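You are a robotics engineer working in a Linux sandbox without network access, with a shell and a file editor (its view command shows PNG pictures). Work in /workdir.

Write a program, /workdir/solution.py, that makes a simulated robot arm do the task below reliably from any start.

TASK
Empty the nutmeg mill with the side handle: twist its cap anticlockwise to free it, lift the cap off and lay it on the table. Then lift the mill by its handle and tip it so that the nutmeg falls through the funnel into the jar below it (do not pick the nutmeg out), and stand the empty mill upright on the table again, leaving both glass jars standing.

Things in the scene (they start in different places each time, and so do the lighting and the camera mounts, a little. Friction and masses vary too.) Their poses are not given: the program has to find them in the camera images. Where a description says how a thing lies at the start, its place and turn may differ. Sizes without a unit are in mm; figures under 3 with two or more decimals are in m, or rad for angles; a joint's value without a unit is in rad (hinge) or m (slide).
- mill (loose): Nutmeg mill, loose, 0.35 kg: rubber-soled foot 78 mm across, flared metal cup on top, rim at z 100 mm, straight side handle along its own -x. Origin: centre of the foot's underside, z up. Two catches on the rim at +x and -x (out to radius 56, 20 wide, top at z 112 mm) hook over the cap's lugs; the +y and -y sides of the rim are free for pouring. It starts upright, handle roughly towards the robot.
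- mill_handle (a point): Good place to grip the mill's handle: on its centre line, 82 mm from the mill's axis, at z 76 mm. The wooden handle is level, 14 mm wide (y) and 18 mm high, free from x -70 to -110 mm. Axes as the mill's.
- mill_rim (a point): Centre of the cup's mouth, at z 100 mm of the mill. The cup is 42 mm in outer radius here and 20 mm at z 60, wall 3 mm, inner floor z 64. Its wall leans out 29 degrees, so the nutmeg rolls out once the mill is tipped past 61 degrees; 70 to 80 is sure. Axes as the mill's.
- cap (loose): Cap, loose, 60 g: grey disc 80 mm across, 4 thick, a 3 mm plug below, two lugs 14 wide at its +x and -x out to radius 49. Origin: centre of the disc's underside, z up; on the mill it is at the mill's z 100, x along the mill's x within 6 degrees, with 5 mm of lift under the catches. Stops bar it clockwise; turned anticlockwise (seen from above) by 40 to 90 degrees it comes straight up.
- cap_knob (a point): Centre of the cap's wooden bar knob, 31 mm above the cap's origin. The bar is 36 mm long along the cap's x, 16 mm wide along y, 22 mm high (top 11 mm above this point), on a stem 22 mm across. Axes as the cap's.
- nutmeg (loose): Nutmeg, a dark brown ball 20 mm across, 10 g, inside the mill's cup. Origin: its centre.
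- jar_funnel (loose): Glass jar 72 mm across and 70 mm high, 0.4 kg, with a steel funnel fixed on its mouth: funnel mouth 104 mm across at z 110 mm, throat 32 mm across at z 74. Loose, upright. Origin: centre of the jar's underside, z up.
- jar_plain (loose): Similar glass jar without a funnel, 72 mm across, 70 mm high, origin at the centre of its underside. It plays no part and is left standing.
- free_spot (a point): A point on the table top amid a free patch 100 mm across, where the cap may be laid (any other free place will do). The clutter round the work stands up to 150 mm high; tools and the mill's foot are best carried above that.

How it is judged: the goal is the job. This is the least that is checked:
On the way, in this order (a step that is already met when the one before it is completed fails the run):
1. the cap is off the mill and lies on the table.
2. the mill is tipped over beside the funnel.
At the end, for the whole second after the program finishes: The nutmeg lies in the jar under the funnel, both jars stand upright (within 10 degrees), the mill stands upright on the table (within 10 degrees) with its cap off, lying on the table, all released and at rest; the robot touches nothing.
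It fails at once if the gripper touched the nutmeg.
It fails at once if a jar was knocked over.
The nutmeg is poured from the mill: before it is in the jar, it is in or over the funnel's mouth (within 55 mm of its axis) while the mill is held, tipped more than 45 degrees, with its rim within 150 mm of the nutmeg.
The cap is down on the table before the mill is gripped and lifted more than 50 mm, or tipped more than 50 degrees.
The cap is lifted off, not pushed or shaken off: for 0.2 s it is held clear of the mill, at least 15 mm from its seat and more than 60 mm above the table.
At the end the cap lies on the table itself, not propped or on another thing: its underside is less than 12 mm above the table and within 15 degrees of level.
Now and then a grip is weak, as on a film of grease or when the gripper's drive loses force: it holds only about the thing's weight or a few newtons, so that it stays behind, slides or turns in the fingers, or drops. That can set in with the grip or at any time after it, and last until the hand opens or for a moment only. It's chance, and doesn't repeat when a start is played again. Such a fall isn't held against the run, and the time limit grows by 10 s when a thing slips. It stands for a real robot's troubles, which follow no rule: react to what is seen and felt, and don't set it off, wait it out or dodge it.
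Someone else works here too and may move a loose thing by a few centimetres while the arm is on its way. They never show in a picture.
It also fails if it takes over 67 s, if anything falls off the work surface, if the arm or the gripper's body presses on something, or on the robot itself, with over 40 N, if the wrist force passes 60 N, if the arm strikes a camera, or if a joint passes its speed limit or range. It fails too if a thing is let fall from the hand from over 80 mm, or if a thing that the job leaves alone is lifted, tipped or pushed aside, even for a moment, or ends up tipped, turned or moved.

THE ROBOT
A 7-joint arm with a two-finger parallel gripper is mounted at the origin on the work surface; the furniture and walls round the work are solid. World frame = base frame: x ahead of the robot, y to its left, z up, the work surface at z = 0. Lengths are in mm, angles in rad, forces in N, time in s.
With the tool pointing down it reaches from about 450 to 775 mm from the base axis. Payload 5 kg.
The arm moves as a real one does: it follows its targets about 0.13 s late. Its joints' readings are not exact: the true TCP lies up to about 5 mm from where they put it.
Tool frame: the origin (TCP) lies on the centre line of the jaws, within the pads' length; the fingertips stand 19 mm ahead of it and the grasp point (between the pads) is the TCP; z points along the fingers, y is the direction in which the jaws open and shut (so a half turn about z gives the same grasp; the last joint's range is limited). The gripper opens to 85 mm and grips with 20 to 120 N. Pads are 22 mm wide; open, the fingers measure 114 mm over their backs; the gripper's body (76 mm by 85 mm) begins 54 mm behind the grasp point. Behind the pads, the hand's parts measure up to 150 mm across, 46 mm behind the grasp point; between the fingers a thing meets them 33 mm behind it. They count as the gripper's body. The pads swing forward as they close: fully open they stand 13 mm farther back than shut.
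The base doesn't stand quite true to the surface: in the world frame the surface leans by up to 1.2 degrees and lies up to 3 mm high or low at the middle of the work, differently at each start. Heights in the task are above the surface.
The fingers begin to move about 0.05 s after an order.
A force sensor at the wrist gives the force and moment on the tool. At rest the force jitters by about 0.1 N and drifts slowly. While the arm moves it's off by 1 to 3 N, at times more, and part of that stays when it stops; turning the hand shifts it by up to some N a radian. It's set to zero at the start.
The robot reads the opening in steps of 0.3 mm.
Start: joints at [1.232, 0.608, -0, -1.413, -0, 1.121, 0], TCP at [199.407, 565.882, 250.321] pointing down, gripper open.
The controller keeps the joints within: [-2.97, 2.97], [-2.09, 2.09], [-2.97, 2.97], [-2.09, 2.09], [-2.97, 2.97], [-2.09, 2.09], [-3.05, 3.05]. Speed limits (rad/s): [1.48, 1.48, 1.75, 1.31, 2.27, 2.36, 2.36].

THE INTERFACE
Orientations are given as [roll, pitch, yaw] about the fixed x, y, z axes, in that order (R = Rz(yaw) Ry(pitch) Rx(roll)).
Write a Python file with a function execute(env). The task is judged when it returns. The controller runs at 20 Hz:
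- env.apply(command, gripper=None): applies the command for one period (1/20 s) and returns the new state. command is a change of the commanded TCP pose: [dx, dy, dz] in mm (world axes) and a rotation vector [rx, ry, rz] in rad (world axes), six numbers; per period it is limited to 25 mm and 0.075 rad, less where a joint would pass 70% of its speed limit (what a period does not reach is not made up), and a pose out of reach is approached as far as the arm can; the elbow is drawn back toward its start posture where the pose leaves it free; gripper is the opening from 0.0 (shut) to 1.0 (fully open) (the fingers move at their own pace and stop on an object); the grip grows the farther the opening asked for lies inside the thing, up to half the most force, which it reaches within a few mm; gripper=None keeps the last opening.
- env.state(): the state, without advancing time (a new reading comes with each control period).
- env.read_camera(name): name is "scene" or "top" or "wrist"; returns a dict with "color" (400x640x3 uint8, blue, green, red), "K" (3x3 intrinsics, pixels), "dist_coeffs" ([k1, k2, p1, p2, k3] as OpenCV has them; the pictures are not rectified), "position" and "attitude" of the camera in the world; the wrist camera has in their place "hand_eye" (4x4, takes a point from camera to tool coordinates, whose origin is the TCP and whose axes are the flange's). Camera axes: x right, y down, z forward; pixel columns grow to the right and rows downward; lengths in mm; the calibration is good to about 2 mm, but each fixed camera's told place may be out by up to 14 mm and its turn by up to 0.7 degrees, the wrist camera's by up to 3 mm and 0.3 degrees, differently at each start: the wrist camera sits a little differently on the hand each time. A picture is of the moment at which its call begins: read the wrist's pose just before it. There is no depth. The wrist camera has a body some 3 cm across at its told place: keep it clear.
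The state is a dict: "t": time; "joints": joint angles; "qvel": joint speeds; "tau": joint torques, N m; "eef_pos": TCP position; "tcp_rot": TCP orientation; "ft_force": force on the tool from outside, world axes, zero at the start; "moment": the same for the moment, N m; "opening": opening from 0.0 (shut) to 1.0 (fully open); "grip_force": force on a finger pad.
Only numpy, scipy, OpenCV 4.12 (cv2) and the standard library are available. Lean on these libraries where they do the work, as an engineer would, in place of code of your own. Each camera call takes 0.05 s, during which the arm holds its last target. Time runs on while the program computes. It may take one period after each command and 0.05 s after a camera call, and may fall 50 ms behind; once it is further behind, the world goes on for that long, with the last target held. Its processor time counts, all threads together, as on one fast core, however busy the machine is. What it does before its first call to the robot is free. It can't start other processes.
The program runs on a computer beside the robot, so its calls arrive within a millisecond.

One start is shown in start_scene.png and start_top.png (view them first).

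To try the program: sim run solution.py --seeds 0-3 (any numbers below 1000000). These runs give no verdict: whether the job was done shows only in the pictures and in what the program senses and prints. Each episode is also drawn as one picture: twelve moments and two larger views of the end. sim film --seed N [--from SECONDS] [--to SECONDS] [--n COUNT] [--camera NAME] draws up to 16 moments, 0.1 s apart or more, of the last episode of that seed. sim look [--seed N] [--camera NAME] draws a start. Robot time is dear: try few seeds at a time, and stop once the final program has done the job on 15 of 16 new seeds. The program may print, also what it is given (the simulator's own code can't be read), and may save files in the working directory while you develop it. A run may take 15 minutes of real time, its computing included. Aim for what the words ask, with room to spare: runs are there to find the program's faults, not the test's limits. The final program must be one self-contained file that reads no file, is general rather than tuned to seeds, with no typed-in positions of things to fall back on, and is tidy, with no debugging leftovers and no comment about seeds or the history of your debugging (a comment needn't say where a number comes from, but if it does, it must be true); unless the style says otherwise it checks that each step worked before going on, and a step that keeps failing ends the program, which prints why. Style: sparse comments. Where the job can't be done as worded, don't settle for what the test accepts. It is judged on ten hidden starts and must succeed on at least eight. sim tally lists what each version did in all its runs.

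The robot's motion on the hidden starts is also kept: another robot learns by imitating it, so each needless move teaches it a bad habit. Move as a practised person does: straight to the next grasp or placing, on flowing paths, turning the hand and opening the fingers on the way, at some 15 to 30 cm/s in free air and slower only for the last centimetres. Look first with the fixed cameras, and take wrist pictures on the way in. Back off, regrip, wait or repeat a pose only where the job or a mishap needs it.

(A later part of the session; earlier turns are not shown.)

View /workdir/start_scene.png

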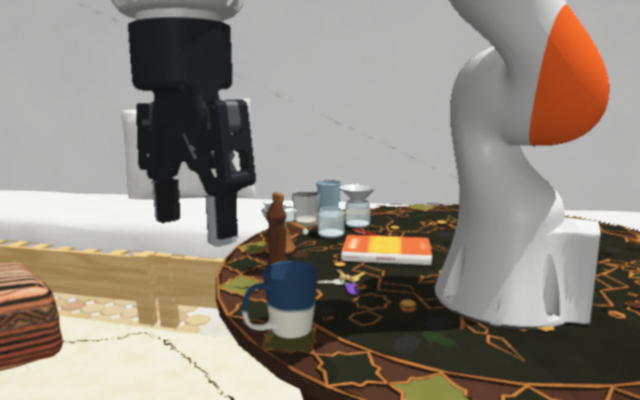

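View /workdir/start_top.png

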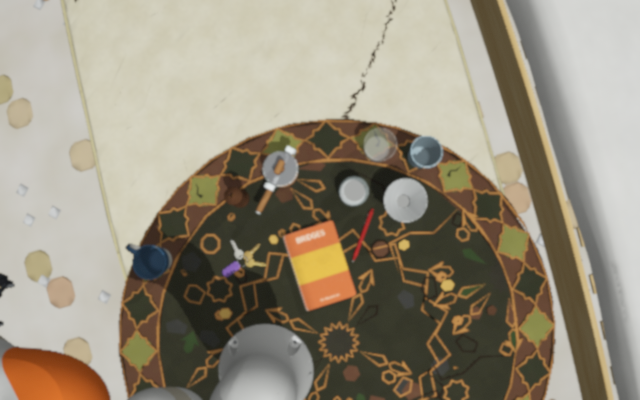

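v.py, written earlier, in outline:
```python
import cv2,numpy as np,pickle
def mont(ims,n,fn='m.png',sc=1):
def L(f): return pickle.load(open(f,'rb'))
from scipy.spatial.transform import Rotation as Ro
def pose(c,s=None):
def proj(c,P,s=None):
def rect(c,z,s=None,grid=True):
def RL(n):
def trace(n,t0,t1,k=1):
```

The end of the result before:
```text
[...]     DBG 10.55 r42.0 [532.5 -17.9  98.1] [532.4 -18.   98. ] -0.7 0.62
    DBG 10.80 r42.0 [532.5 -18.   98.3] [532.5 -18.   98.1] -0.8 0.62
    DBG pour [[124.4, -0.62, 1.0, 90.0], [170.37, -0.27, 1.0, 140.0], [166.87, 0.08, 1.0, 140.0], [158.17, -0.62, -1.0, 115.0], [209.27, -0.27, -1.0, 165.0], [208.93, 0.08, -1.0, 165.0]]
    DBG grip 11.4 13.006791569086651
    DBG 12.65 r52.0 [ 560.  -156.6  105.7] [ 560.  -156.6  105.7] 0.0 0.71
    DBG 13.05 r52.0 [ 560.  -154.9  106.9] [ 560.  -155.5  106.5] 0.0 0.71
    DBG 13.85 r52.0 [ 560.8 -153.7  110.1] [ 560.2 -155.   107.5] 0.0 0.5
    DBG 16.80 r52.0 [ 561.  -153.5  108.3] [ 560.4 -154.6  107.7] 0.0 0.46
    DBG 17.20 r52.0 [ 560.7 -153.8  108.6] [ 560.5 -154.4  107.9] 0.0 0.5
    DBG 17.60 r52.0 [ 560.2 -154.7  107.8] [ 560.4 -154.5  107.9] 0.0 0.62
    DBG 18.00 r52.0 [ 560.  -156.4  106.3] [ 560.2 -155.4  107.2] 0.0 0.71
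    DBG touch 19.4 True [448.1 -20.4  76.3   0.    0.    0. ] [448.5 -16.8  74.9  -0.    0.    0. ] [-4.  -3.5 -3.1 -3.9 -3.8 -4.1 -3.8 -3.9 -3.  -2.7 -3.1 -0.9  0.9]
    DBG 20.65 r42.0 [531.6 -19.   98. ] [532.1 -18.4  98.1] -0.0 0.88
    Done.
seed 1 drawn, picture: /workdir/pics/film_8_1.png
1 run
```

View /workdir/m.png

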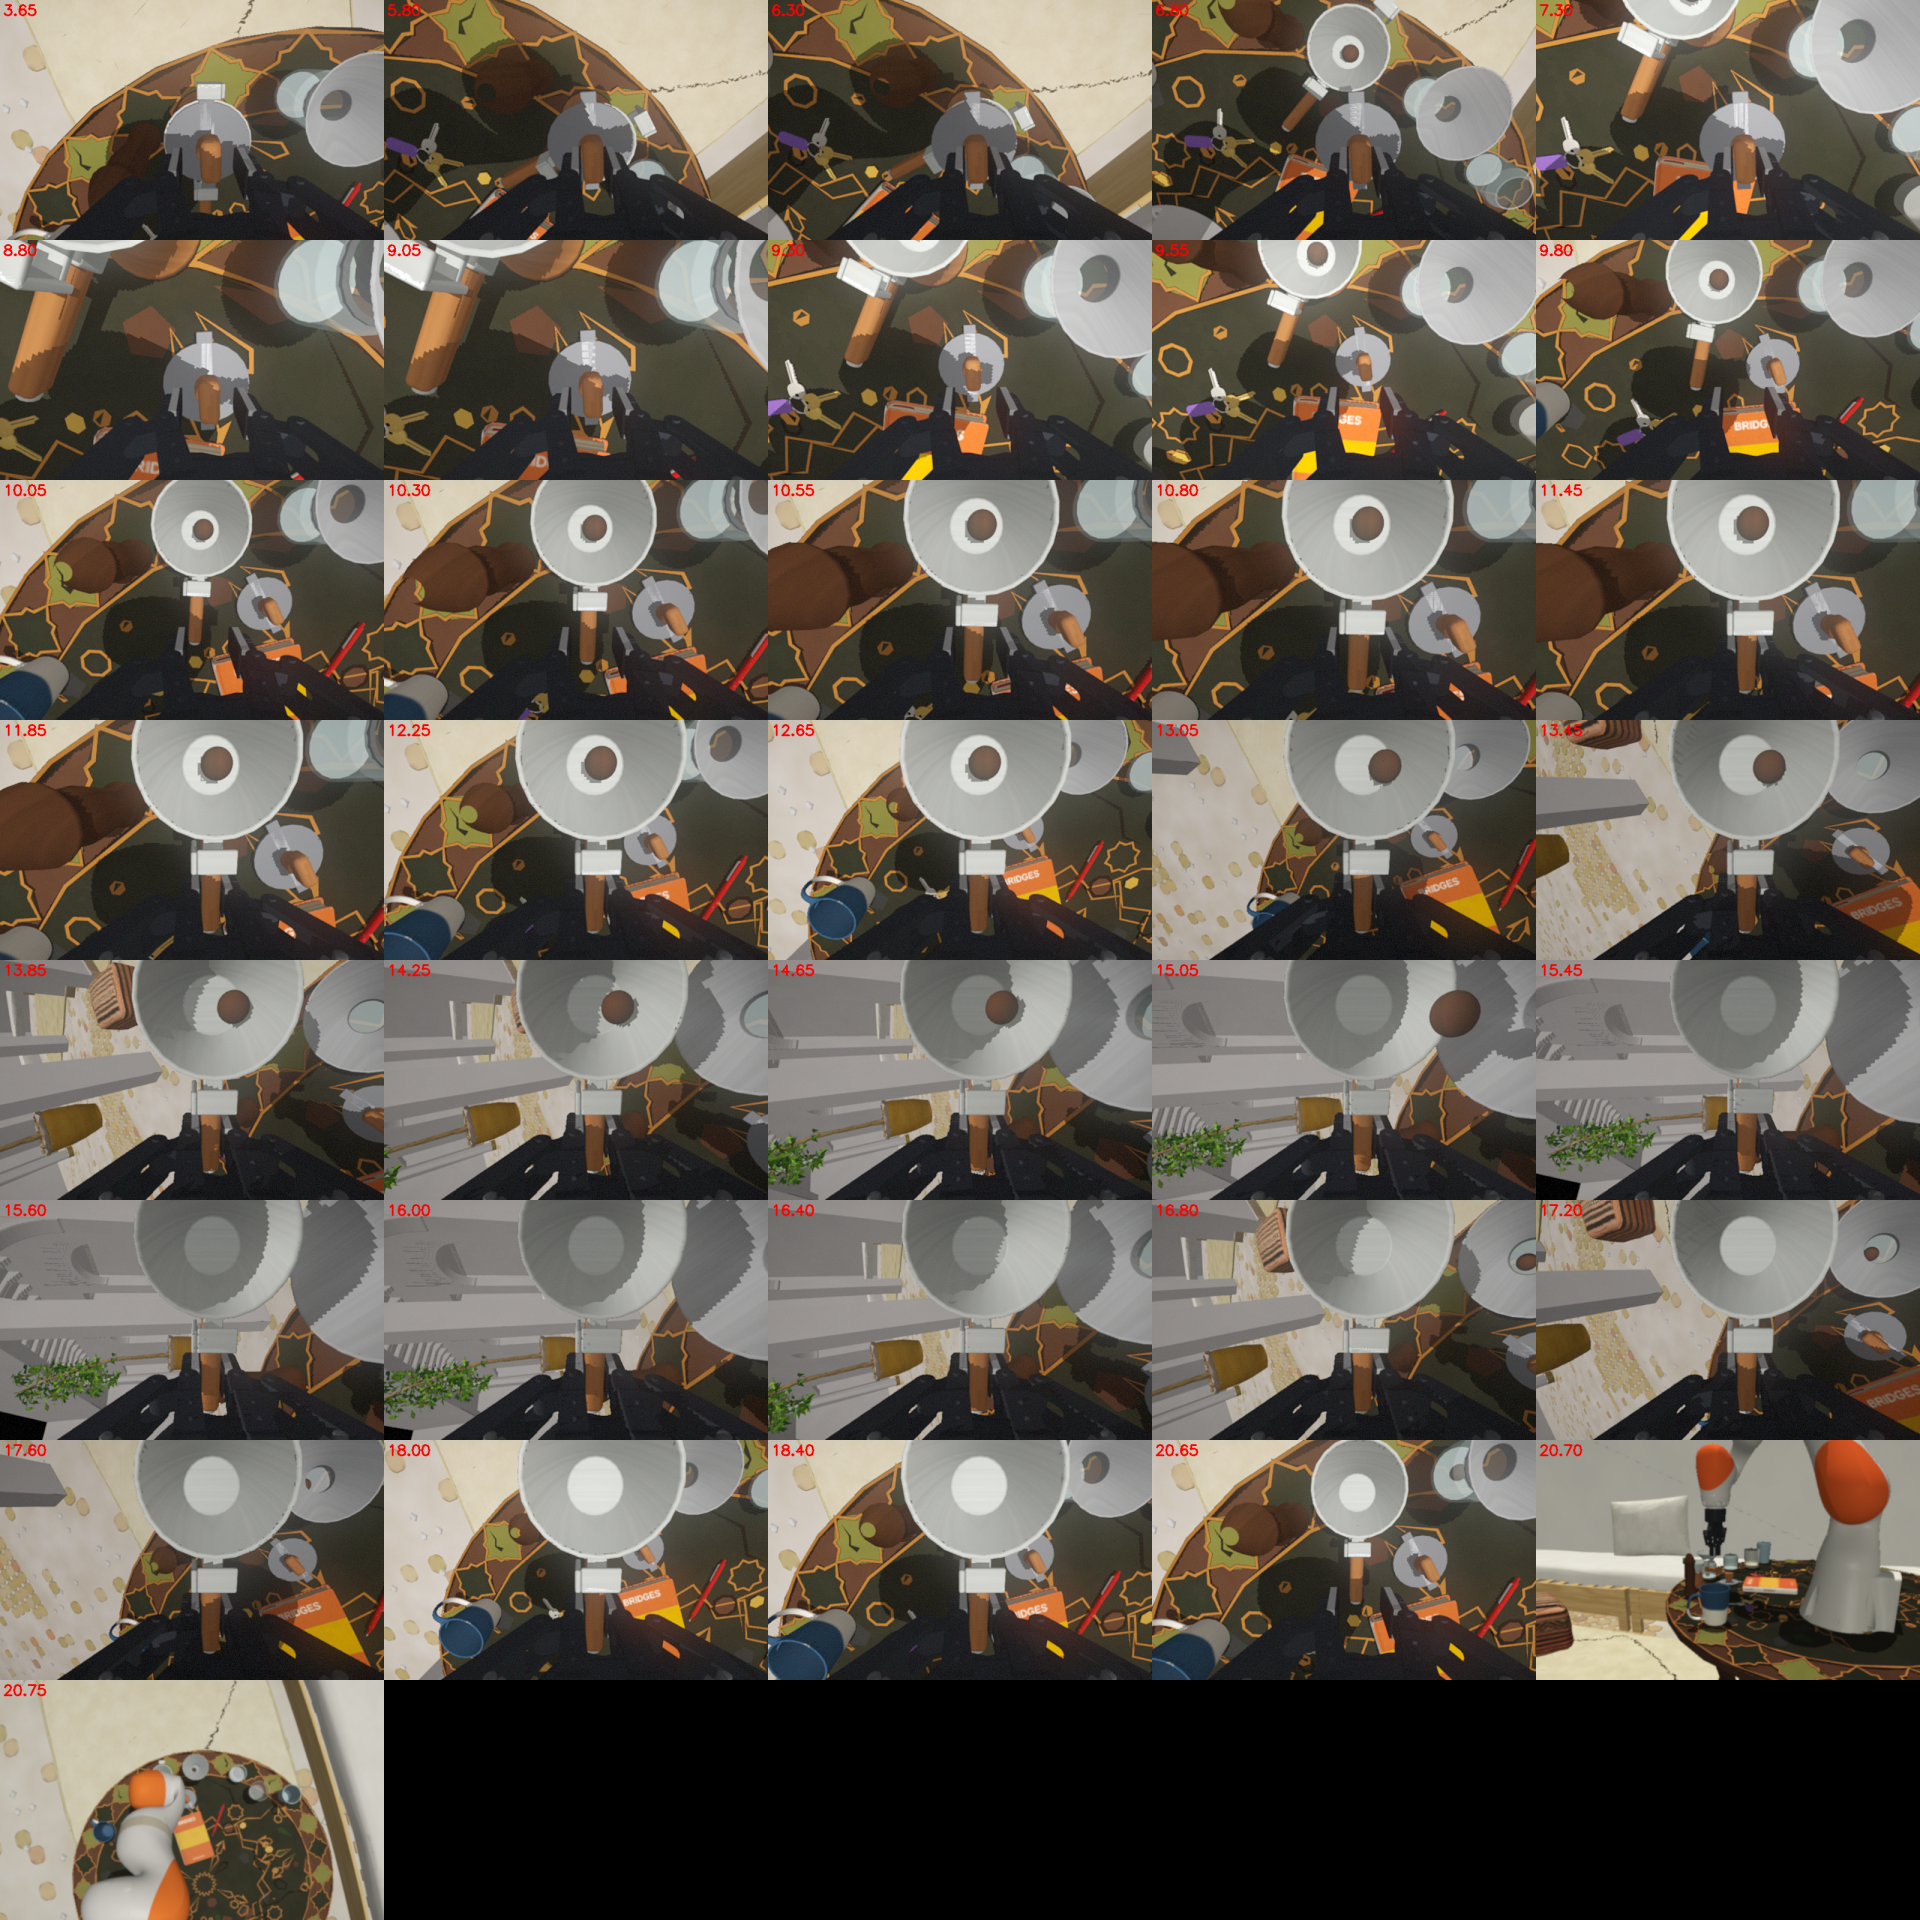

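```bash
cd /workdir; python3 - <<'E'
from v import *
trace(1,3.85,6.6,2); trace(1,8.1,8.9); 
st,sh=RL(1)
for c,g,s in st:
    if s['t']>10.7:
        R=Ro.from_euler('xyz',s['tcp_rot']).as_matrix(); h=R[:,0]; y=np.array([-h[1],h[0],0])
        print('%.2f z%.0f roll %.0f lever %.0f  mx %.0f Fh %.1f Fz %.1f o %.1f g %.0f'%(s['t'],s['eef_pos'][2],np.degrees(np.arccos(-R[2,2])),s['moment']@y*1e3,s['moment']@h*1e3,s['ft_force']@h,s['ft_force'][2],s['opening']*85,s['grip_force']),(abs(s['qvel'])/[1.48,1.48,1.75,1.31,2.27,2.36,2.36]).max().round(2),(abs(s['qvel'])/[1.48,1.48,1.75,1.31,2.27,2.36,2.36]).argmax(), s['joints'].round(2) if round(s['t']*20)%10==0 else '')
E
```

```text
3.90 [531.7 -17.9 140.7] [180.   0.  -2.] F [-1.2  0.6 -0.2] Mt [ -4. -14.  -1.] o 28.7 g 0.0
4.00 [531.9 -17.9 140.8] [180.  -0.  -2.] F [-2.1  0.8  9.4] Mt [  42. -287.  -23.] o 16.8 g 58.5
4.10 [531.9 -17.9 140.9] [-180.   -0.   -2.] F [-3.1  0.5  9.5] Mt [ -34. -382.  -49.] o 16.6 g 58.4
4.20 [531.9 -17.9 140.9] [-180.   -0.   -2.] F [-2.9  0.3  9.7] Mt [ -55. -393.  -38.] o 16.6 g 58.5
4.30 [531.9 -17.9 141. ] [-180.   -0.   -2.] F [-2.3  0.5  6.4] Mt [ -51. -233.  -23.] o 16.6 g 58.5
4.40 [531.8 -17.9 141.2] [-180.   -0.   -2.] F [-1.3  0.5 -0.8] Mt [  1. -14. -11.] o 16.3 g 58.6
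4.50 [531.7 -17.8 142. ] [-180.    0.   -1.] F [-0.6  0.2 -0.2] Mt [ -7. -10.   0.] o 16.3 g 58.6
4.60 [531.7 -17.8 142.8] [-180.    0.    1.] F [-0.5 -0.1  0. ] Mt [-7. -4.  6.] o 16.3 g 58.6
4.70 [531.7 -17.8 143.2] [-180.    0.    5.] F [-0.5 -0.4 -1.1] Mt [ -2. -14.   8.] o 16.3 g 58.6
4.80 [531.7 -17.8 143.3] [-180.    0.   11.] F [-0.4  0.3 -0.2] Mt [-4.  3.  2.] o 16.3 g 58.6
4.90 [531.7 -17.9 143.4] [-180.    0.   16.] F [-0.9  0.3 -0.5] Mt [-5. -4. -1.] o 16.3 g 58.6
5.00 [531.7 -17.9 143.4] [-180.    0.   21.] F [-1.2 -0.4 -0.1] Mt [-12.  -4.  -1.] o 16.3 g 58.6
5.10 [531.7 -17.9 143.4] [-180.    0.   27.] F [-0.2  0.6 -0.6] Mt [-4.  3. -6.] o 16.3 g 58.6
5.20 [531.7 -17.9 143.4] [-180.    0.   32.] F [-0.4  0.3 -0.5] Mt [-5.  2. -8.] o 16.3 g 58.6
5.30 [531.7 -17.9 143.4] [-180.    0.   38.] F [-0.6 -0.3 -0.3] Mt [ 1. -0. -5.] o 16.3 g 58.6
5.40 [531.7 -17.9 143.4] [-180.    0.   43.] F [-0.4 -0.5 -0.7] Mt [-9. -4. 10.] o 16.3 g 58.6
5.50 [531.7 -17.9 143.4] [-180.    0.   48.] F [-0.2 -0.4 -0.6] Mt [-2.  3.  1.] o 16.3 g 58.6
5.60 [531.7 -17.9 143.4] [-180.    0.   54.] F [-0.7  0.8 -1. ] Mt [ -1.  -3. -21.] o 16.3 g 58.6
5.70 [531.7 -17.9 143.4] [-180.    0.   57.] F [-0.2 -0.1 -0.8] Mt [-10. -10.  -7.] o 17.7 g 36.7
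5.80 [531.7 -17.9 143.4] [-180.    0.   59.] F [ 0.2 -0.1 -0.7] Mt [ -6. -14.  -2.] o 18.6 g 29.4
5.95 [531.7 -17.8 143.5] [-180.    0.   60.] F [-0.5  0.3 -0.9] Mt [ 0. -6.  5.] o 18.6 g 29.4
6.05 [531.7 -17.9 144.4] [-180.    0.   60.] F [ 0.1  0.  -0.9] Mt [ -3. -10.   5.] o 18.6 g 29.4
6.15 [531.7 -17.8 147.5] [-180.    0.   60.] F [-0.1  0.4 -1.6] Mt [-11.  -2.  -6.] o 18.6 g 29.4
6.25 [531.5 -18.1 154.1] [-180.    0.   60.] F [ 0.2  1.2 -0.8] Mt [-15.  29. -13.] o 18.6 g 29.4
6.40 [528.2 -21.8 166.4] [180.  -0.  59.] F [ 1.1  2.4 -0.1] Mt [-17. 124.  -9.] o 18.6 g 29.4
6.50 [519.7 -31.2 172.1] [180.  -0.  56.] F [ 1.5  1.1 -0.2] Mt [-31. 112.  -9.] o 18.6 g 29.4
6.60 [504.7 -47.8 174.9] [180.   0.  51.] F [-0.1  0.5 -1. ] Mt [-13.  13.  -6.] o 18.6 g 29.4
8.10 [ 438.  -120.    48.4] [-180.    0.   28.] F [-0.5  0.  -0.1] Mt [-3. 14.  2.] o 18.6 g 29.4
8.15 [ 438.  -120.    47.8] [-180.    0.   28.] F [-0.2  0.1 -0.1] Mt [-12.   7.  -9.] o 18.6 g 29.4
8.20 [ 438.  -120.    47.2] [-180.    0.   28.] F [-0.2  0.5 -0.5] Mt [-1.  5. -9.] o 18.6 g 29.4
8.25 [ 438.  -120.    46.6] [-180.    0.   28.] F [-0.7  0.3 -0.5] Mt [-2.  6. -1.] o 18.6 g 29.4
8.30 [ 438. -120.   46.] [-180.    0.   28.] F [-0.7  0.1 -0.1] Mt [-9. -3. -4.] o 18.6 g 29.4
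8.35 [ 438.  -120.    45.4] [-180.    0.   28.] F [-0.8 -0.4  0.9] Mt [-53.  -7.   4.] o 18.6 g 29.5
8.40 [ 438.  -120.    44.8] [180.  -0.  28.] F [-0.8  0.2  3.4] Mt [ 76. -67.  -9.] o 18.9 g 29.4
8.45 [ 438.  -120.    44.3] [180.  -0.  28.] F [-0.5  0.3  2.2] Mt [ 29. -27.  -1.] o 18.9 g 29.4
8.50 [ 437.9 -120.    44.2] [-180.    0.   28.] F [-0.5  0.2 -0. ] Mt [  2.  -3. -10.] o 24.8 g 0.0
8.55 [ 438.  -120.    44.5] [-180.    0.   28.] F [-0.6  0.2  0.4] Mt [ -2. -10.  -1.] o 32.2 g 0.0
8.60 [ 438.  -120.    44.7] [180.   0.  28.] F [-0.8  0.4  0.2] Mt [-2. -5. -3.] o 39.6 g 0.0
8.65 [ 438.  -120.    44.8] [180.  -0.  28.] F [-0.7  0.2  0.1] Mt [ 0. 12. -2.] o 42.0 g 0.0
8.70 [ 438.  -120.    44.8] [180.  -0.  28.] F [-0.8  0.2  0.1] Mt [-8.  5.  7.] o 42.0 g 0.0
8.75 [ 438.  -120.    44.8] [180.  -0.  28.] F [-0.6  0.1  0.2] Mt [ 1. -5. -4.] o 42.0 g 0.0
8.80 [ 438.  -120.    44.8] [180.  -0.  28.] F [-0.8  0.2 -0. ] Mt [-4. -2. -7.] o 42.0 g 0.0
8.90 [ 438. -120.   45.] [-180.   -0.   28.] F [-0.8  0.1 -0.2] Mt [-14.   4.   1.] o 42.0 g 0.0
10.75 z76 roll 0 lever -2  mx -3 Fh -0.6 Fz -0.5 o 34.0 g 0 0.04 1 
10.80 z75 roll 0 lever 2  mx 4 Fh -0.8 Fz -0.2 o 34.0 g 0 0.02 0 
10.90 z74 roll 0 lever -15  mx 2 Fh -0.3 Fz 0.2 o 34.0 g 0 0.01 0 
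10.95 z74 roll 0 lever 10  mx 3 Fh -0.4 Fz 0.1 o 34.0 g 0 0.0 2 
11.00 z74 roll 0 lever 2  mx -6 Fh -0.4 Fz -0.1 o 28.1 g 0 0.0 4 [ 0.04  0.63 -0.1  -1.98  0.12  0.53 -0.16]
11.05 z74 roll 0 lever -4  mx -10 Fh -0.5 Fz -0.0 o 20.7 g 0 0.0 6 
11.10 z74 roll 0 lever 333  mx 313 Fh -2.0 Fz 4.6 o 13.6 g 24 0.01 6 
11.15 z74 roll 0 lever 1  mx 20 Fh -0.6 Fz 2.7 o 13.0 g 61 0.01 6 
11.20 z74 roll 0 lever -35  mx 92 Fh -0.4 Fz 2.4 o 13.0 g 61 0.0 6 
11.25 z74 roll 0 lever -32  mx 42 Fh -0.4 Fz 2.1 o 13.0 g 61 0.0 6 
11.30 z74 roll 0 lever -3  mx -107 Fh -0.6 Fz 2.0 o 13.0 g 60 0.0 6 
11.35 z74 roll 0 lever -50  mx 41 Fh -0.2 Fz 1.7 o 13.0 g 60 0.01 4 
11.40 z74 roll 0 lever -72  mx 96 Fh -0.2 Fz 1.8 o 13.0 g 60 0.01 2 
11.45 z74 roll 0 lever -71  mx 75 Fh -0.1 Fz 1.7 o 13.0 g 60 0.0 2 
11.55 z74 roll 0 lever -153  mx -82 Fh 0.5 Fz 0.4 o 13.0 g 60 0.0 2 
11.60 z74 roll 0 lever -35  mx 16 Fh -0.2 Fz -2.3 o 13.0 g 60 0.01 4 
11.65 z75 roll 0 lever 198  mx -9 Fh -0.5 Fz -3.6 o 13.0 g 60 0.03 1 
11.70 z76 roll 0 lever 261  mx -3 Fh -1.1 Fz -4.3 o 13.0 g 60 0.05 1 
11.75 z78 roll 0 lever 283  mx -5 Fh -0.7 Fz -4.2 o 13.0 g 60 0.07 1 
11.80 z81 roll 0 lever 286  mx 2 Fh -1.0 Fz -4.5 o 13.0 g 60 0.1 1 
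11.85 z85 roll 0 lever 270  mx 2 Fh -1.3 Fz -3.9 o 13.0 g 60 0.13 1 
11.95 z94 roll 0 lever 261  mx -9 Fh -0.3 Fz -5.2 o 13.0 g 60 0.13 1 
12.00 z100 roll 0 lever 320  mx 3 Fh -0.2 Fz -8.0 o 13.0 g 60 0.24 1 [ 0.04  0.57 -0.1  -1.98  0.1   0.59 -0.14]
12.05 z110 roll 0 lever 298  mx -10 Fh -0.2 Fz -4.7 o 13.0 g 60 0.32 1 
12.10 z122 roll 0 lever 252  mx -8 Fh 0.5 Fz -4.6 o 13.0 g 60 0.32 1 
12.15 z133 roll 0 lever 258  mx -0 Fh -0.5 Fz -3.5 o 13.0 g 60 0.31 1 
12.20 z145 roll 0 lever 260  mx -3 Fh -1.0 Fz -2.5 o 13.0 g 60 0.3 1 
12.25 z156 roll 0 lever 272  mx -7 Fh -0.9 Fz -3.0 o 13.0 g 60 0.29 1 
12.35 z175 roll 0 lever 246  mx -11 Fh -0.1 Fz -5.0 o 13.0 g 60 0.19 1 
12.40 z184 roll 0 lever 344  mx 4 Fh -0.9 Fz -5.9 o 13.0 g 60 0.26 1 
12.45 z196 roll 0 lever 294  mx 5 Fh -0.7 Fz -3.2 o 13.0 g 60 0.3 1 
12.50 z208 roll 0 lever 251  mx 14 Fh -1.7 Fz -0.2 o 13.0 g 60 0.26 1 [ 0.06  0.36 -0.12 -1.93  0.06  0.85 -0.1 ]
12.55 z219 roll 0 lever 278  mx 30 Fh -0.5 Fz -0.2 o 13.0 g 60 0.21 5 
12.60 z227 roll 1 lever 298  mx 6 Fh -1.6 Fz -0.7 o 13.0 g 60 0.18 5 
12.65 z234 roll 2 lever 291  mx 3 Fh -1.3 Fz -0.5 o 13.0 g 60 0.17 0 
12.75 z241 roll 3 lever 296  mx -69 Fh -2.2 Fz -1.6 o 13.0 g 60 0.17 0 
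12.80 z243 roll 5 lever 374  mx -45 Fh -1.9 Fz -2.6 o 13.0 g 60 0.29 4 
12.85 z244 roll 7 lever 295  mx -184 Fh -0.9 Fz -3.0 o 13.0 g 60 0.36 4 
12.90 z244 roll 9 lever 254  mx -282 Fh 0.8 Fz -3.0 o 13.0 g 60 0.36 0 
12.95 z245 roll 10 lever 264  mx -395 Fh -0.4 Fz -2.3 o 13.0 g 60 0.34 0 
13.00 z245 roll 12 lever 270  mx -433 Fh -0.8 Fz -2.4 o 13.0 g 60 0.33 0 [-0.11  0.36 -0.1  -1.84  0.3   0.97 -0.2 ]
13.05 z245 roll 14 lever 261  mx -439 Fh -1.4 Fz -2.9 o 13.0 g 60 0.32 0 
13.15 z245 roll 17 lever 303  mx -580 Fh -1.6 Fz -2.6 o 13.0 g 60 0.22 4 
13.20 z245 roll 19 lever 352  mx -523 Fh -2.1 Fz -2.1 o 13.0 g 60 0.32 4 
13.25 z245 roll 21 lever 285  mx -622 Fh -0.3 Fz -2.8 o 13.0 g 60 0.38 4 
13.30 z245 roll 23 lever 267  mx -737 Fh -0.8 Fz -3.3 o 13.0 g 60 0.37 4 
13.35 z245 roll 25 lever 267  mx -804 Fh -0.3 Fz -3.7 o 13.0 g 60 0.35 4 
13.40 z245 roll 26 lever 259  mx -838 Fh -0.7 Fz -3.7 o 13.0 g 60 0.34 4 
13.45 z245 roll 28 lever 276  mx -887 Fh -1.2 Fz -3.1 o 13.0 g 60 0.34 4 
13.55 z245 roll 31 lever 329  mx -1003 Fh -1.5 Fz -3.2 o 13.0 g 60 0.24 4 
13.60 z245 roll 33 lever 333  mx -955 Fh -1.5 Fz -2.9 o 13.0 g 60 0.35 4 
13.65 z245 roll 35 lever 273  mx -1023 Fh -0.5 Fz -3.8 o 13.0 g 60 0.42 4 
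13.70 z245 roll 37 lever 256  mx -1087 Fh -0.8 Fz -4.3 o 13.0 g 60 0.4 4 
13.75 z244 roll 39 lever 246  mx -1103 Fh -0.1 Fz -2.6 o 13.0 g 60 0.38 4 
13.80 z241 roll 40 lever 229  mx -1123 Fh 0.1 Fz -2.7 o 13.0 g 60 0.36 4 
13.85 z238 roll 42 lever 231  mx -1161 Fh -0.9 Fz -3.4 o 13.0 g 60 0.34 4 
13.95 z229 roll 44 lever 278  mx -1230 Fh -1.7 Fz -1.9 o 13.0 g 60 0.26 6 
14.00 z223 roll 46 lever 237  mx -1094 Fh -1.3 Fz -0.0 o 13.0 g 60 0.4 6 [-0.55  0.52  0.09 -1.91  1.04  0.9  -0.63]
14.05 z215 roll 47 lever 283  mx -1297 Fh -0.1 Fz -2.1 o 13.0 g 60 0.47 6 
14.10 z206 roll 49 lever 331  mx -1459 Fh -1.4 Fz -4.3 o 13.0 g 60 0.44 6 
14.15 z197 roll 50 lever 302  mx -1493 Fh -0.3 Fz -4.3 o 13.0 g 60 0.41 6 
14.20 z190 roll 52 lever 302  mx -1513 Fh -1.0 Fz -3.6 o 13.0 g 60 0.38 1 
14.25 z182 roll 53 lever 308  mx -1558 Fh -1.1 Fz -3.5 o 13.0 g 60 0.36 1 
14.35 z172 roll 55 lever 308  mx -1590 Fh -1.3 Fz -4.1 o 13.0 g 60 0.22 1 
14.40 z169 roll 56 lever 297  mx -1520 Fh -1.5 Fz -3.0 o 13.0 g 60 0.26 1 
14.45 z166 roll 58 lever 302  mx -1620 Fh -2.5 Fz -5.1 o 13.0 g 60 0.28 1 
14.50 z163 roll 59 lever 322  mx -1674 Fh -2.3 Fz -5.9 o 13.0 g 60 0.24 1 [-0.74  0.76  0.19 -1.93  1.25  0.97 -1.03]
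14.55 z162 roll 60 lever 299  mx -1651 Fh -1.7 Fz -4.9 o 13.0 g 60 0.21 1 
14.60 z161 roll 61 lever 307  mx -1648 Fh -1.2 Fz -4.7 o 13.0 g 60 0.2 1 
14.65 z160 roll 63 lever 285  mx -1662 Fh -1.2 Fz -4.2 o 13.0 g 60 0.19 1 
14.75 z159 roll 65 lever 293  mx -1713 Fh -0.9 Fz -4.5 o 13.0 g 60 0.12 1 
14.80 z159 roll 66 lever 284  mx -1653 Fh -1.1 Fz -3.6 o 13.0 g 60 0.16 1 
14.85 z160 roll 67 lever 294  mx -1697 Fh -1.6 Fz -3.6 o 13.0 g 60 0.2 1 
14.90 z160 roll 68 lever 306  mx -1741 Fh -1.4 Fz -4.5 o 13.0 g 60 0.19 1 
14.95 z161 roll 69 lever 297  mx -1751 Fh -1.4 Fz -4.6 o 13.0 g 60 0.18 1 
15.00 z161 roll 71 lever 280  mx -1745 Fh -0.5 Fz -4.2 o 13.0 g 60 0.17 1 [-0.85  0.9   0.25 -1.9   1.3   1.1  -1.17]
15.05 z162 roll 72 lever 285  mx -1759 Fh -1.8 Fz -4.3 o 13.0 g 60 0.17 1 
15.15 z163 roll 74 lever 324  mx -1892 Fh -1.3 Fz -4.9 o 13.0 g 60 0.12 1 
15.20 z163 roll 75 lever 304  mx -1750 Fh -1.4 Fz -4.6 o 13.0 g 60 0.16 1 
15.25 z164 roll 76 lever 297  mx -1797 Fh -1.5 Fz -5.0 o 13.0 g 60 0.19 1 
15.30 z165 roll 77 lever 273  mx -1796 Fh -1.9 Fz -5.1 o 13.0 g 60 0.17 1 
15.35 z165 roll 78 lever 269  mx -1821 Fh -0.7 Fz -4.6 o 13.0 g 61 0.14 1 
15.40 z166 roll 79 lever 269  mx -1814 Fh -1.1 Fz -4.5 o 13.0 g 61 0.1 1 
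15.45 z166 roll 79 lever 262  mx -1818 Fh -1.1 Fz -4.5 o 13.0 g 60 0.07 1 
15.55 z166 roll 80 lever 277  mx -1823 Fh -1.4 Fz -4.7 o 13.0 g 61 0.03 0 
15.60 z166 roll 80 lever 274  mx -1815 Fh -1.3 Fz -4.7 o 13.0 g 61 0.02 0 
15.70 z166 roll 80 lever 270  mx -1823 Fh -1.3 Fz -4.8 o 13.0 g 61 0.02 2 
15.75 z166 roll 80 lever 284  mx -1831 Fh -1.7 Fz -5.0 o 13.0 g 61 0.02 5 
15.80 z166 roll 80 lever 279  mx -1824 Fh -1.4 Fz -5.4 o 13.0 g 61 0.04 5 
15.85 z166 roll 79 lever 284  mx -1835 Fh -1.6 Fz -5.0 o 13.0 g 61 0.08 1 
15.90 z166 roll 79 lever 283  mx -1832 Fh -1.6 Fz -5.9 o 13.0 g 61 0.14 1 
15.95 z166 roll 77 lever 278  mx -1844 Fh -1.1 Fz -4.9 o 13.0 g 61 0.21 1 
16.00 z165 roll 76 lever 268  mx -1817 Fh -0.7 Fz -4.5 o 13.0 g 61 0.26 1 [-0.93  0.96  0.31 -1.89  1.28  1.14 -1.21]
16.10 z165 roll 73 lever 258  mx -1739 Fh -1.4 Fz -4.6 o 13.0 g 60 0.21 1 
16.15 z164 roll 71 lever 277  mx -1831 Fh -1.6 Fz -6.0 o 13.0 g 60 0.33 1 
16.20 z163 roll 68 lever 281  mx -1792 Fh -2.0 Fz -4.8 o 13.0 g 60 0.4 1 
16.25 z164 roll 66 lever 288  mx -1738 Fh -1.9 Fz -5.1 o 13.0 g 60 0.4 1 
16.30 z165 roll 63 lever 290  mx -1726 Fh -1.8 Fz -4.9 o 13.0 g 60 0.39 1 
16.35 z168 roll 61 lever 298  mx -1705 Fh -1.6 Fz -5.3 o 13.0 g 60 0.4 1 
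16.40 z172 roll 59 lever 305  mx -1679 Fh -1.6 Fz -5.0 o 13.0 g 60 0.41 1 
16.50 z182 roll 56 lever 290  mx -1622 Fh -1.6 Fz -5.8 o 13.0 g 60 0.29 1 [-0.76  0.7   0.26 -1.94  1.18  0.91 -0.92]
16.55 z187 roll 55 lever 315  mx -1759 Fh -1.5 Fz -8.2 o 13.0 g 60 0.42 1 
16.60 z195 roll 53 lever 291  mx -1529 Fh -1.6 Fz -5.0 o 13.0 g 60 0.51 6 
16.65 z204 roll 51 lever 280  mx -1393 Fh -1.1 Fz -2.9 o 13.0 g 60 0.5 6 
16.70 z213 roll 49 lever 279  mx -1344 Fh -1.3 Fz -3.3 o 13.0 g 60 0.49 6 
16.75 z221 roll 47 lever 256  mx -1294 Fh -1.8 Fz -2.6 o 13.0 g 60 0.47 6 
16.80 z228 roll 46 lever 241  mx -1261 Fh -1.3 Fz -2.5 o 13.0 g 60 0.45 6 
16.90 z238 roll 43 lever 218  mx -1199 Fh -0.3 Fz -3.2 o 13.0 g 60 0.27 6 
16.95 z241 roll 41 lever 212  mx -1235 Fh -0.7 Fz -3.1 o 13.0 g 60 0.38 4 
17.00 z243 roll 39 lever 246  mx -1123 Fh -1.0 Fz -2.5 o 13.0 g 60 0.45 4 [-0.55  0.46  0.15 -1.88  0.84  0.88 -0.43]
17.05 z245 roll 37 lever 250  mx -1067 Fh -0.9 Fz -2.7 o 13.0 g 60 0.43 4 
17.10 z246 roll 35 lever 269  mx -1047 Fh -1.4 Fz -3.2 o 13.0 g 60 0.4 4 
17.15 z246 roll 34 lever 258  mx -1024 Fh -0.8 Fz -3.5 o 13.0 g 60 0.38 4 
17.20 z246 roll 32 lever 275  mx -980 Fh -1.4 Fz -4.1 o 13.0 g 60 0.37 4 
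17.30 z246 roll 29 lever 222  mx -905 Fh -0.2 Fz -3.9 o 13.0 g 60 0.24 4 
17.35 z246 roll 27 lever 199  mx -913 Fh 0.3 Fz -4.9 o 13.0 g 60 0.34 4 
17.40 z245 roll 25 lever 265  mx -814 Fh -0.7 Fz -4.1 o 13.0 g 60 0.4 4 
17.45 z245 roll 23 lever 291  mx -719 Fh -1.2 Fz -2.6 o 13.0 g 60 0.38 4 
17.50 z245 roll 21 lever 278  mx -670 Fh -0.6 Fz -3.8 o 13.0 g 60 0.35 4 [-0.35  0.39  0.09 -1.83  0.42  0.94 -0.22]
17.55 z245 roll 19 lever 274  mx -614 Fh -0.8 Fz -4.1 o 13.0 g 60 0.34 4 
17.60 z245 roll 18 lever 254  mx -564 Fh -1.1 Fz -2.8 o 13.0 g 60 0.33 4 
17.70 z245 roll 15 lever 218  mx -486 Fh -0.3 Fz -3.7 o 13.0 g 60 0.22 4 
17.75 z245 roll 13 lever 164  mx -497 Fh 0.0 Fz -3.0 o 13.0 g 60 0.32 4 
17.80 z244 roll 11 lever 253  mx -389 Fh -0.8 Fz -3.0 o 13.0 g 60 0.38 4 
17.85 z244 roll 9 lever 280  mx -272 Fh -0.3 Fz -3.0 o 13.0 g 60 0.36 4 
17.90 z244 roll 7 lever 279  mx -217 Fh -0.6 Fz -2.4 o 13.0 g 60 0.33 4 
17.95 z243 roll 5 lever 280  mx -150 Fh -1.0 Fz -2.7 o 13.0 g 60 0.3 4 
18.00 z242 roll 4 lever 275  mx -76 Fh -1.1 Fz -1.3 o 13.0 g 60 0.26 4 [-0.14  0.33  0.06 -1.88  0.06  0.94 -0.07]
18.10 z236 roll 2 lever 297  mx -26 Fh -0.6 Fz -0.5 o 13.0 g 60 0.13 4 
18.15 z231 roll 1 lever 226  mx -15 Fh -0.8 Fz 1.3 o 13.0 g 60 0.16 5 
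18.20 z222 roll 1 lever 230  mx -1 Fh -0.3 Fz -0.9 o 13.0 g 60 0.23 5 
18.25 z211 roll 0 lever 277  mx 6 Fh -0.6 Fz -2.2 o 13.0 g 60 0.24 1 
18.30 z200 roll 0 lever 262  mx 1 Fh -0.6 Fz -3.2 o 13.0 g 60 0.25 1 
18.35 z189 roll 0 lever 258  mx 0 Fh -0.5 Fz -2.9 o 13.0 g 60 0.26 1 
18.40 z178 roll 0 lever 260  mx 2 Fh 0.0 Fz -3.4 o 13.0 g 60 0.27 1 
18.50 z159 roll 0 lever 301  mx 1 Fh -1.9 Fz -1.2 o 13.0 g 60 0.19 1 [-0.08  0.45  0.05 -1.96 -0.03  0.73 -0.02]
18.55 z150 roll 0 lever 203  mx 0 Fh -1.1 Fz 0.8 o 13.0 g 60 0.28 1 
18.60 z139 roll 0 lever 227  mx -2 Fh -1.1 Fz -3.2 o 13.0 g 60 0.33 1 
18.65 z127 roll 0 lever 276  mx -4 Fh -0.8 Fz -5.4 o 13.0 g 60 0.3 1 
18.70 z117 roll 0 lever 264  mx -8 Fh -0.7 Fz -4.6 o 13.0 g 60 0.25 1 
18.75 z109 roll 0 lever 259  mx -2 Fh -0.9 Fz -3.8 o 13.0 g 60 0.2 1 
18.80 z103 roll 0 lever 256  mx -0 Fh -0.4 Fz -4.0 o 13.0 g 60 0.16 1 
18.85 z98 roll 0 lever 259  mx -7 Fh -0.3 Fz -3.5 o 13.0 g 60 0.14 1 
18.90 z93 roll 0 lever 256  mx -6 Fh -0.8 Fz -3.1 o 13.0 g 60 0.12 1 
18.95 z90 roll 0 lever 257  mx -13 Fh -0.4 Fz -3.9 o 13.0 g 60 0.1 1 
19.00 z87 roll 0 lever 245  mx 6 Fh -0.9 Fz -3.8 o 13.0 g 60 0.09 1 [-0.07  0.6   0.03 -1.98 -0.04  0.56 -0.02]
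19.05 z84 roll 0 lever 264  mx -2 Fh -0.8 Fz -4.1 o 13.0 g 60 0.07 1 
19.10 z82 roll 0 lever 256  mx -7 Fh -0.8 Fz -3.8 o 13.0 g 60 0.05 1 
19.15 z80 roll 0 lever 262  mx 7 Fh -1.1 Fz -3.9 o 13.0 g 60 0.04 1 
19.20 z79 roll 0 lever 249  mx -6 Fh -1.0 Fz -3.0 o 13.0 g 60 0.03 1 
19.25 z78 roll 0 lever 244  mx -3 Fh -0.5 Fz -2.7 o 13.0 g 60 0.02 1 
19.30 z78 roll 0 lever 177  mx 2 Fh -0.7 Fz -3.1 o 13.0 g 60 0.02 1 
19.35 z77 roll 0 lever 118  mx 10 Fh -1.0 Fz -0.9 o 13.0 g 60 0.02 1 
19.40 z76 roll 0 lever 6  mx 14 Fh -1.1 Fz 0.9 o 13.0 g 61 0.02 1 
19.45 z76 roll 0 lever -84  mx 4 Fh -1.9 Fz 2.2 o 13.0 g 61 0.01 1 
19.50 z76 roll 0 lever 5  mx 4 Fh -0.9 Fz 0.1 o 18.9 g 0 0.01 1 [-0.07  0.62  0.03 -1.98 -0.03  0.53 -0.02]
19.55 z76 roll 0 lever 5  mx 3 Fh -0.6 Fz 0.0 o 26.3 g 0 0.01 1 
19.60 z76 roll 0 lever 3  mx 1 Fh -0.7 Fz 0.2 o 33.1 g 0 0.0 2 
19.65 z76 roll 0 lever -2  mx -5 Fh -0.7 Fz -0.0 o 34.0 g 0 0.0 1 
19.70 z76 roll 0 lever 2  mx -5 Fh -0.8 Fz 0.1 o 34.0 g 0 0.0 3 
19.75 z76 roll 0 lever -2  mx -6 Fh -0.9 Fz -0.0 o 34.0 g 0 0.0 2 
19.80 z76 roll 0 lever 3  mx -11 Fh -0.8 Fz 0.1 o 34.0 g 0 0.0 3 
19.85 z76 roll 0 lever -4  mx -12 Fh -0.9 Fz -0.2 o 34.0 g 0 0.0 1 
19.90 z77 roll 0 lever -6  mx -11 Fh -0.9 Fz -0.6 o 34.0 g 0 0.01 1 
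19.95 z77 roll 0 lever -6  mx 4 Fh -0.8 Fz -0.7 o 34.0 g 0 0.03 1 
20.00 z79 roll 0 lever 1  mx -9 Fh -0.9 Fz -1.3 o 34.0 g 0 0.06 1 [-0.07  0.62  0.03 -1.98 -0.03  0.54 -0.02]
20.05 z81 roll 0 lever 13  mx 0 Fh -1.5 Fz -1.6 o 34.0 g 0 0.1 1 
20.10 z85 roll 0 lever 2  mx 2 Fh -1.1 Fz -2.0 o 34.0 g 0 0.14 1 
20.15 z90 roll 0 lever 6  mx -9 Fh -1.2 Fz -0.8 o 34.0 g 0 0.17 1 
20.20 z97 roll 0 lever 2  mx -1 Fh -1.1 Fz -0.1 o 34.0 g 0 0.2 1 
20.25 z104 roll 0 lever 11  mx -1 Fh -0.3 Fz -0.5 o 34.0 g 0 0.22 1 
20.30 z112 roll 0 lever -12  mx -11 Fh -1.0 Fz -0.8 o 34.0 g 0 0.22 1 
20.35 z119 roll 0 lever 6  mx -1 Fh -0.6 Fz 0.1 o 34.0 g 0 0.22 1 
20.40 z127 roll 0 lever 6  mx -5 Fh -1.2 Fz 0.1 o 34.0 g 0 0.2 1 
20.45 z133 roll 0 lever 5  mx -2 Fh -0.1 Fz 0.0 o 34.0 g 0 0.17 1 
20.50 z139 roll 0 lever -2  mx -6 Fh -0.6 Fz 1.1 o 34.0 g 0 0.13 1 [-0.07  0.49  0.03 -1.97 -0.02  0.68 -0.03]
20.55 z143 roll 0 lever -5  mx -1 Fh -0.6 Fz 1.3 o 34.0 g 0 0.09 1 
20.60 z146 roll 0 lever 14  mx -13 Fh -1.3 Fz 0.9 o 34.0 g 0 0.06 1 
20.65 z147 roll 0 lever 1  mx -16 Fh -0.8 Fz 0.7 o 34.0 g 0 0.03 1
```

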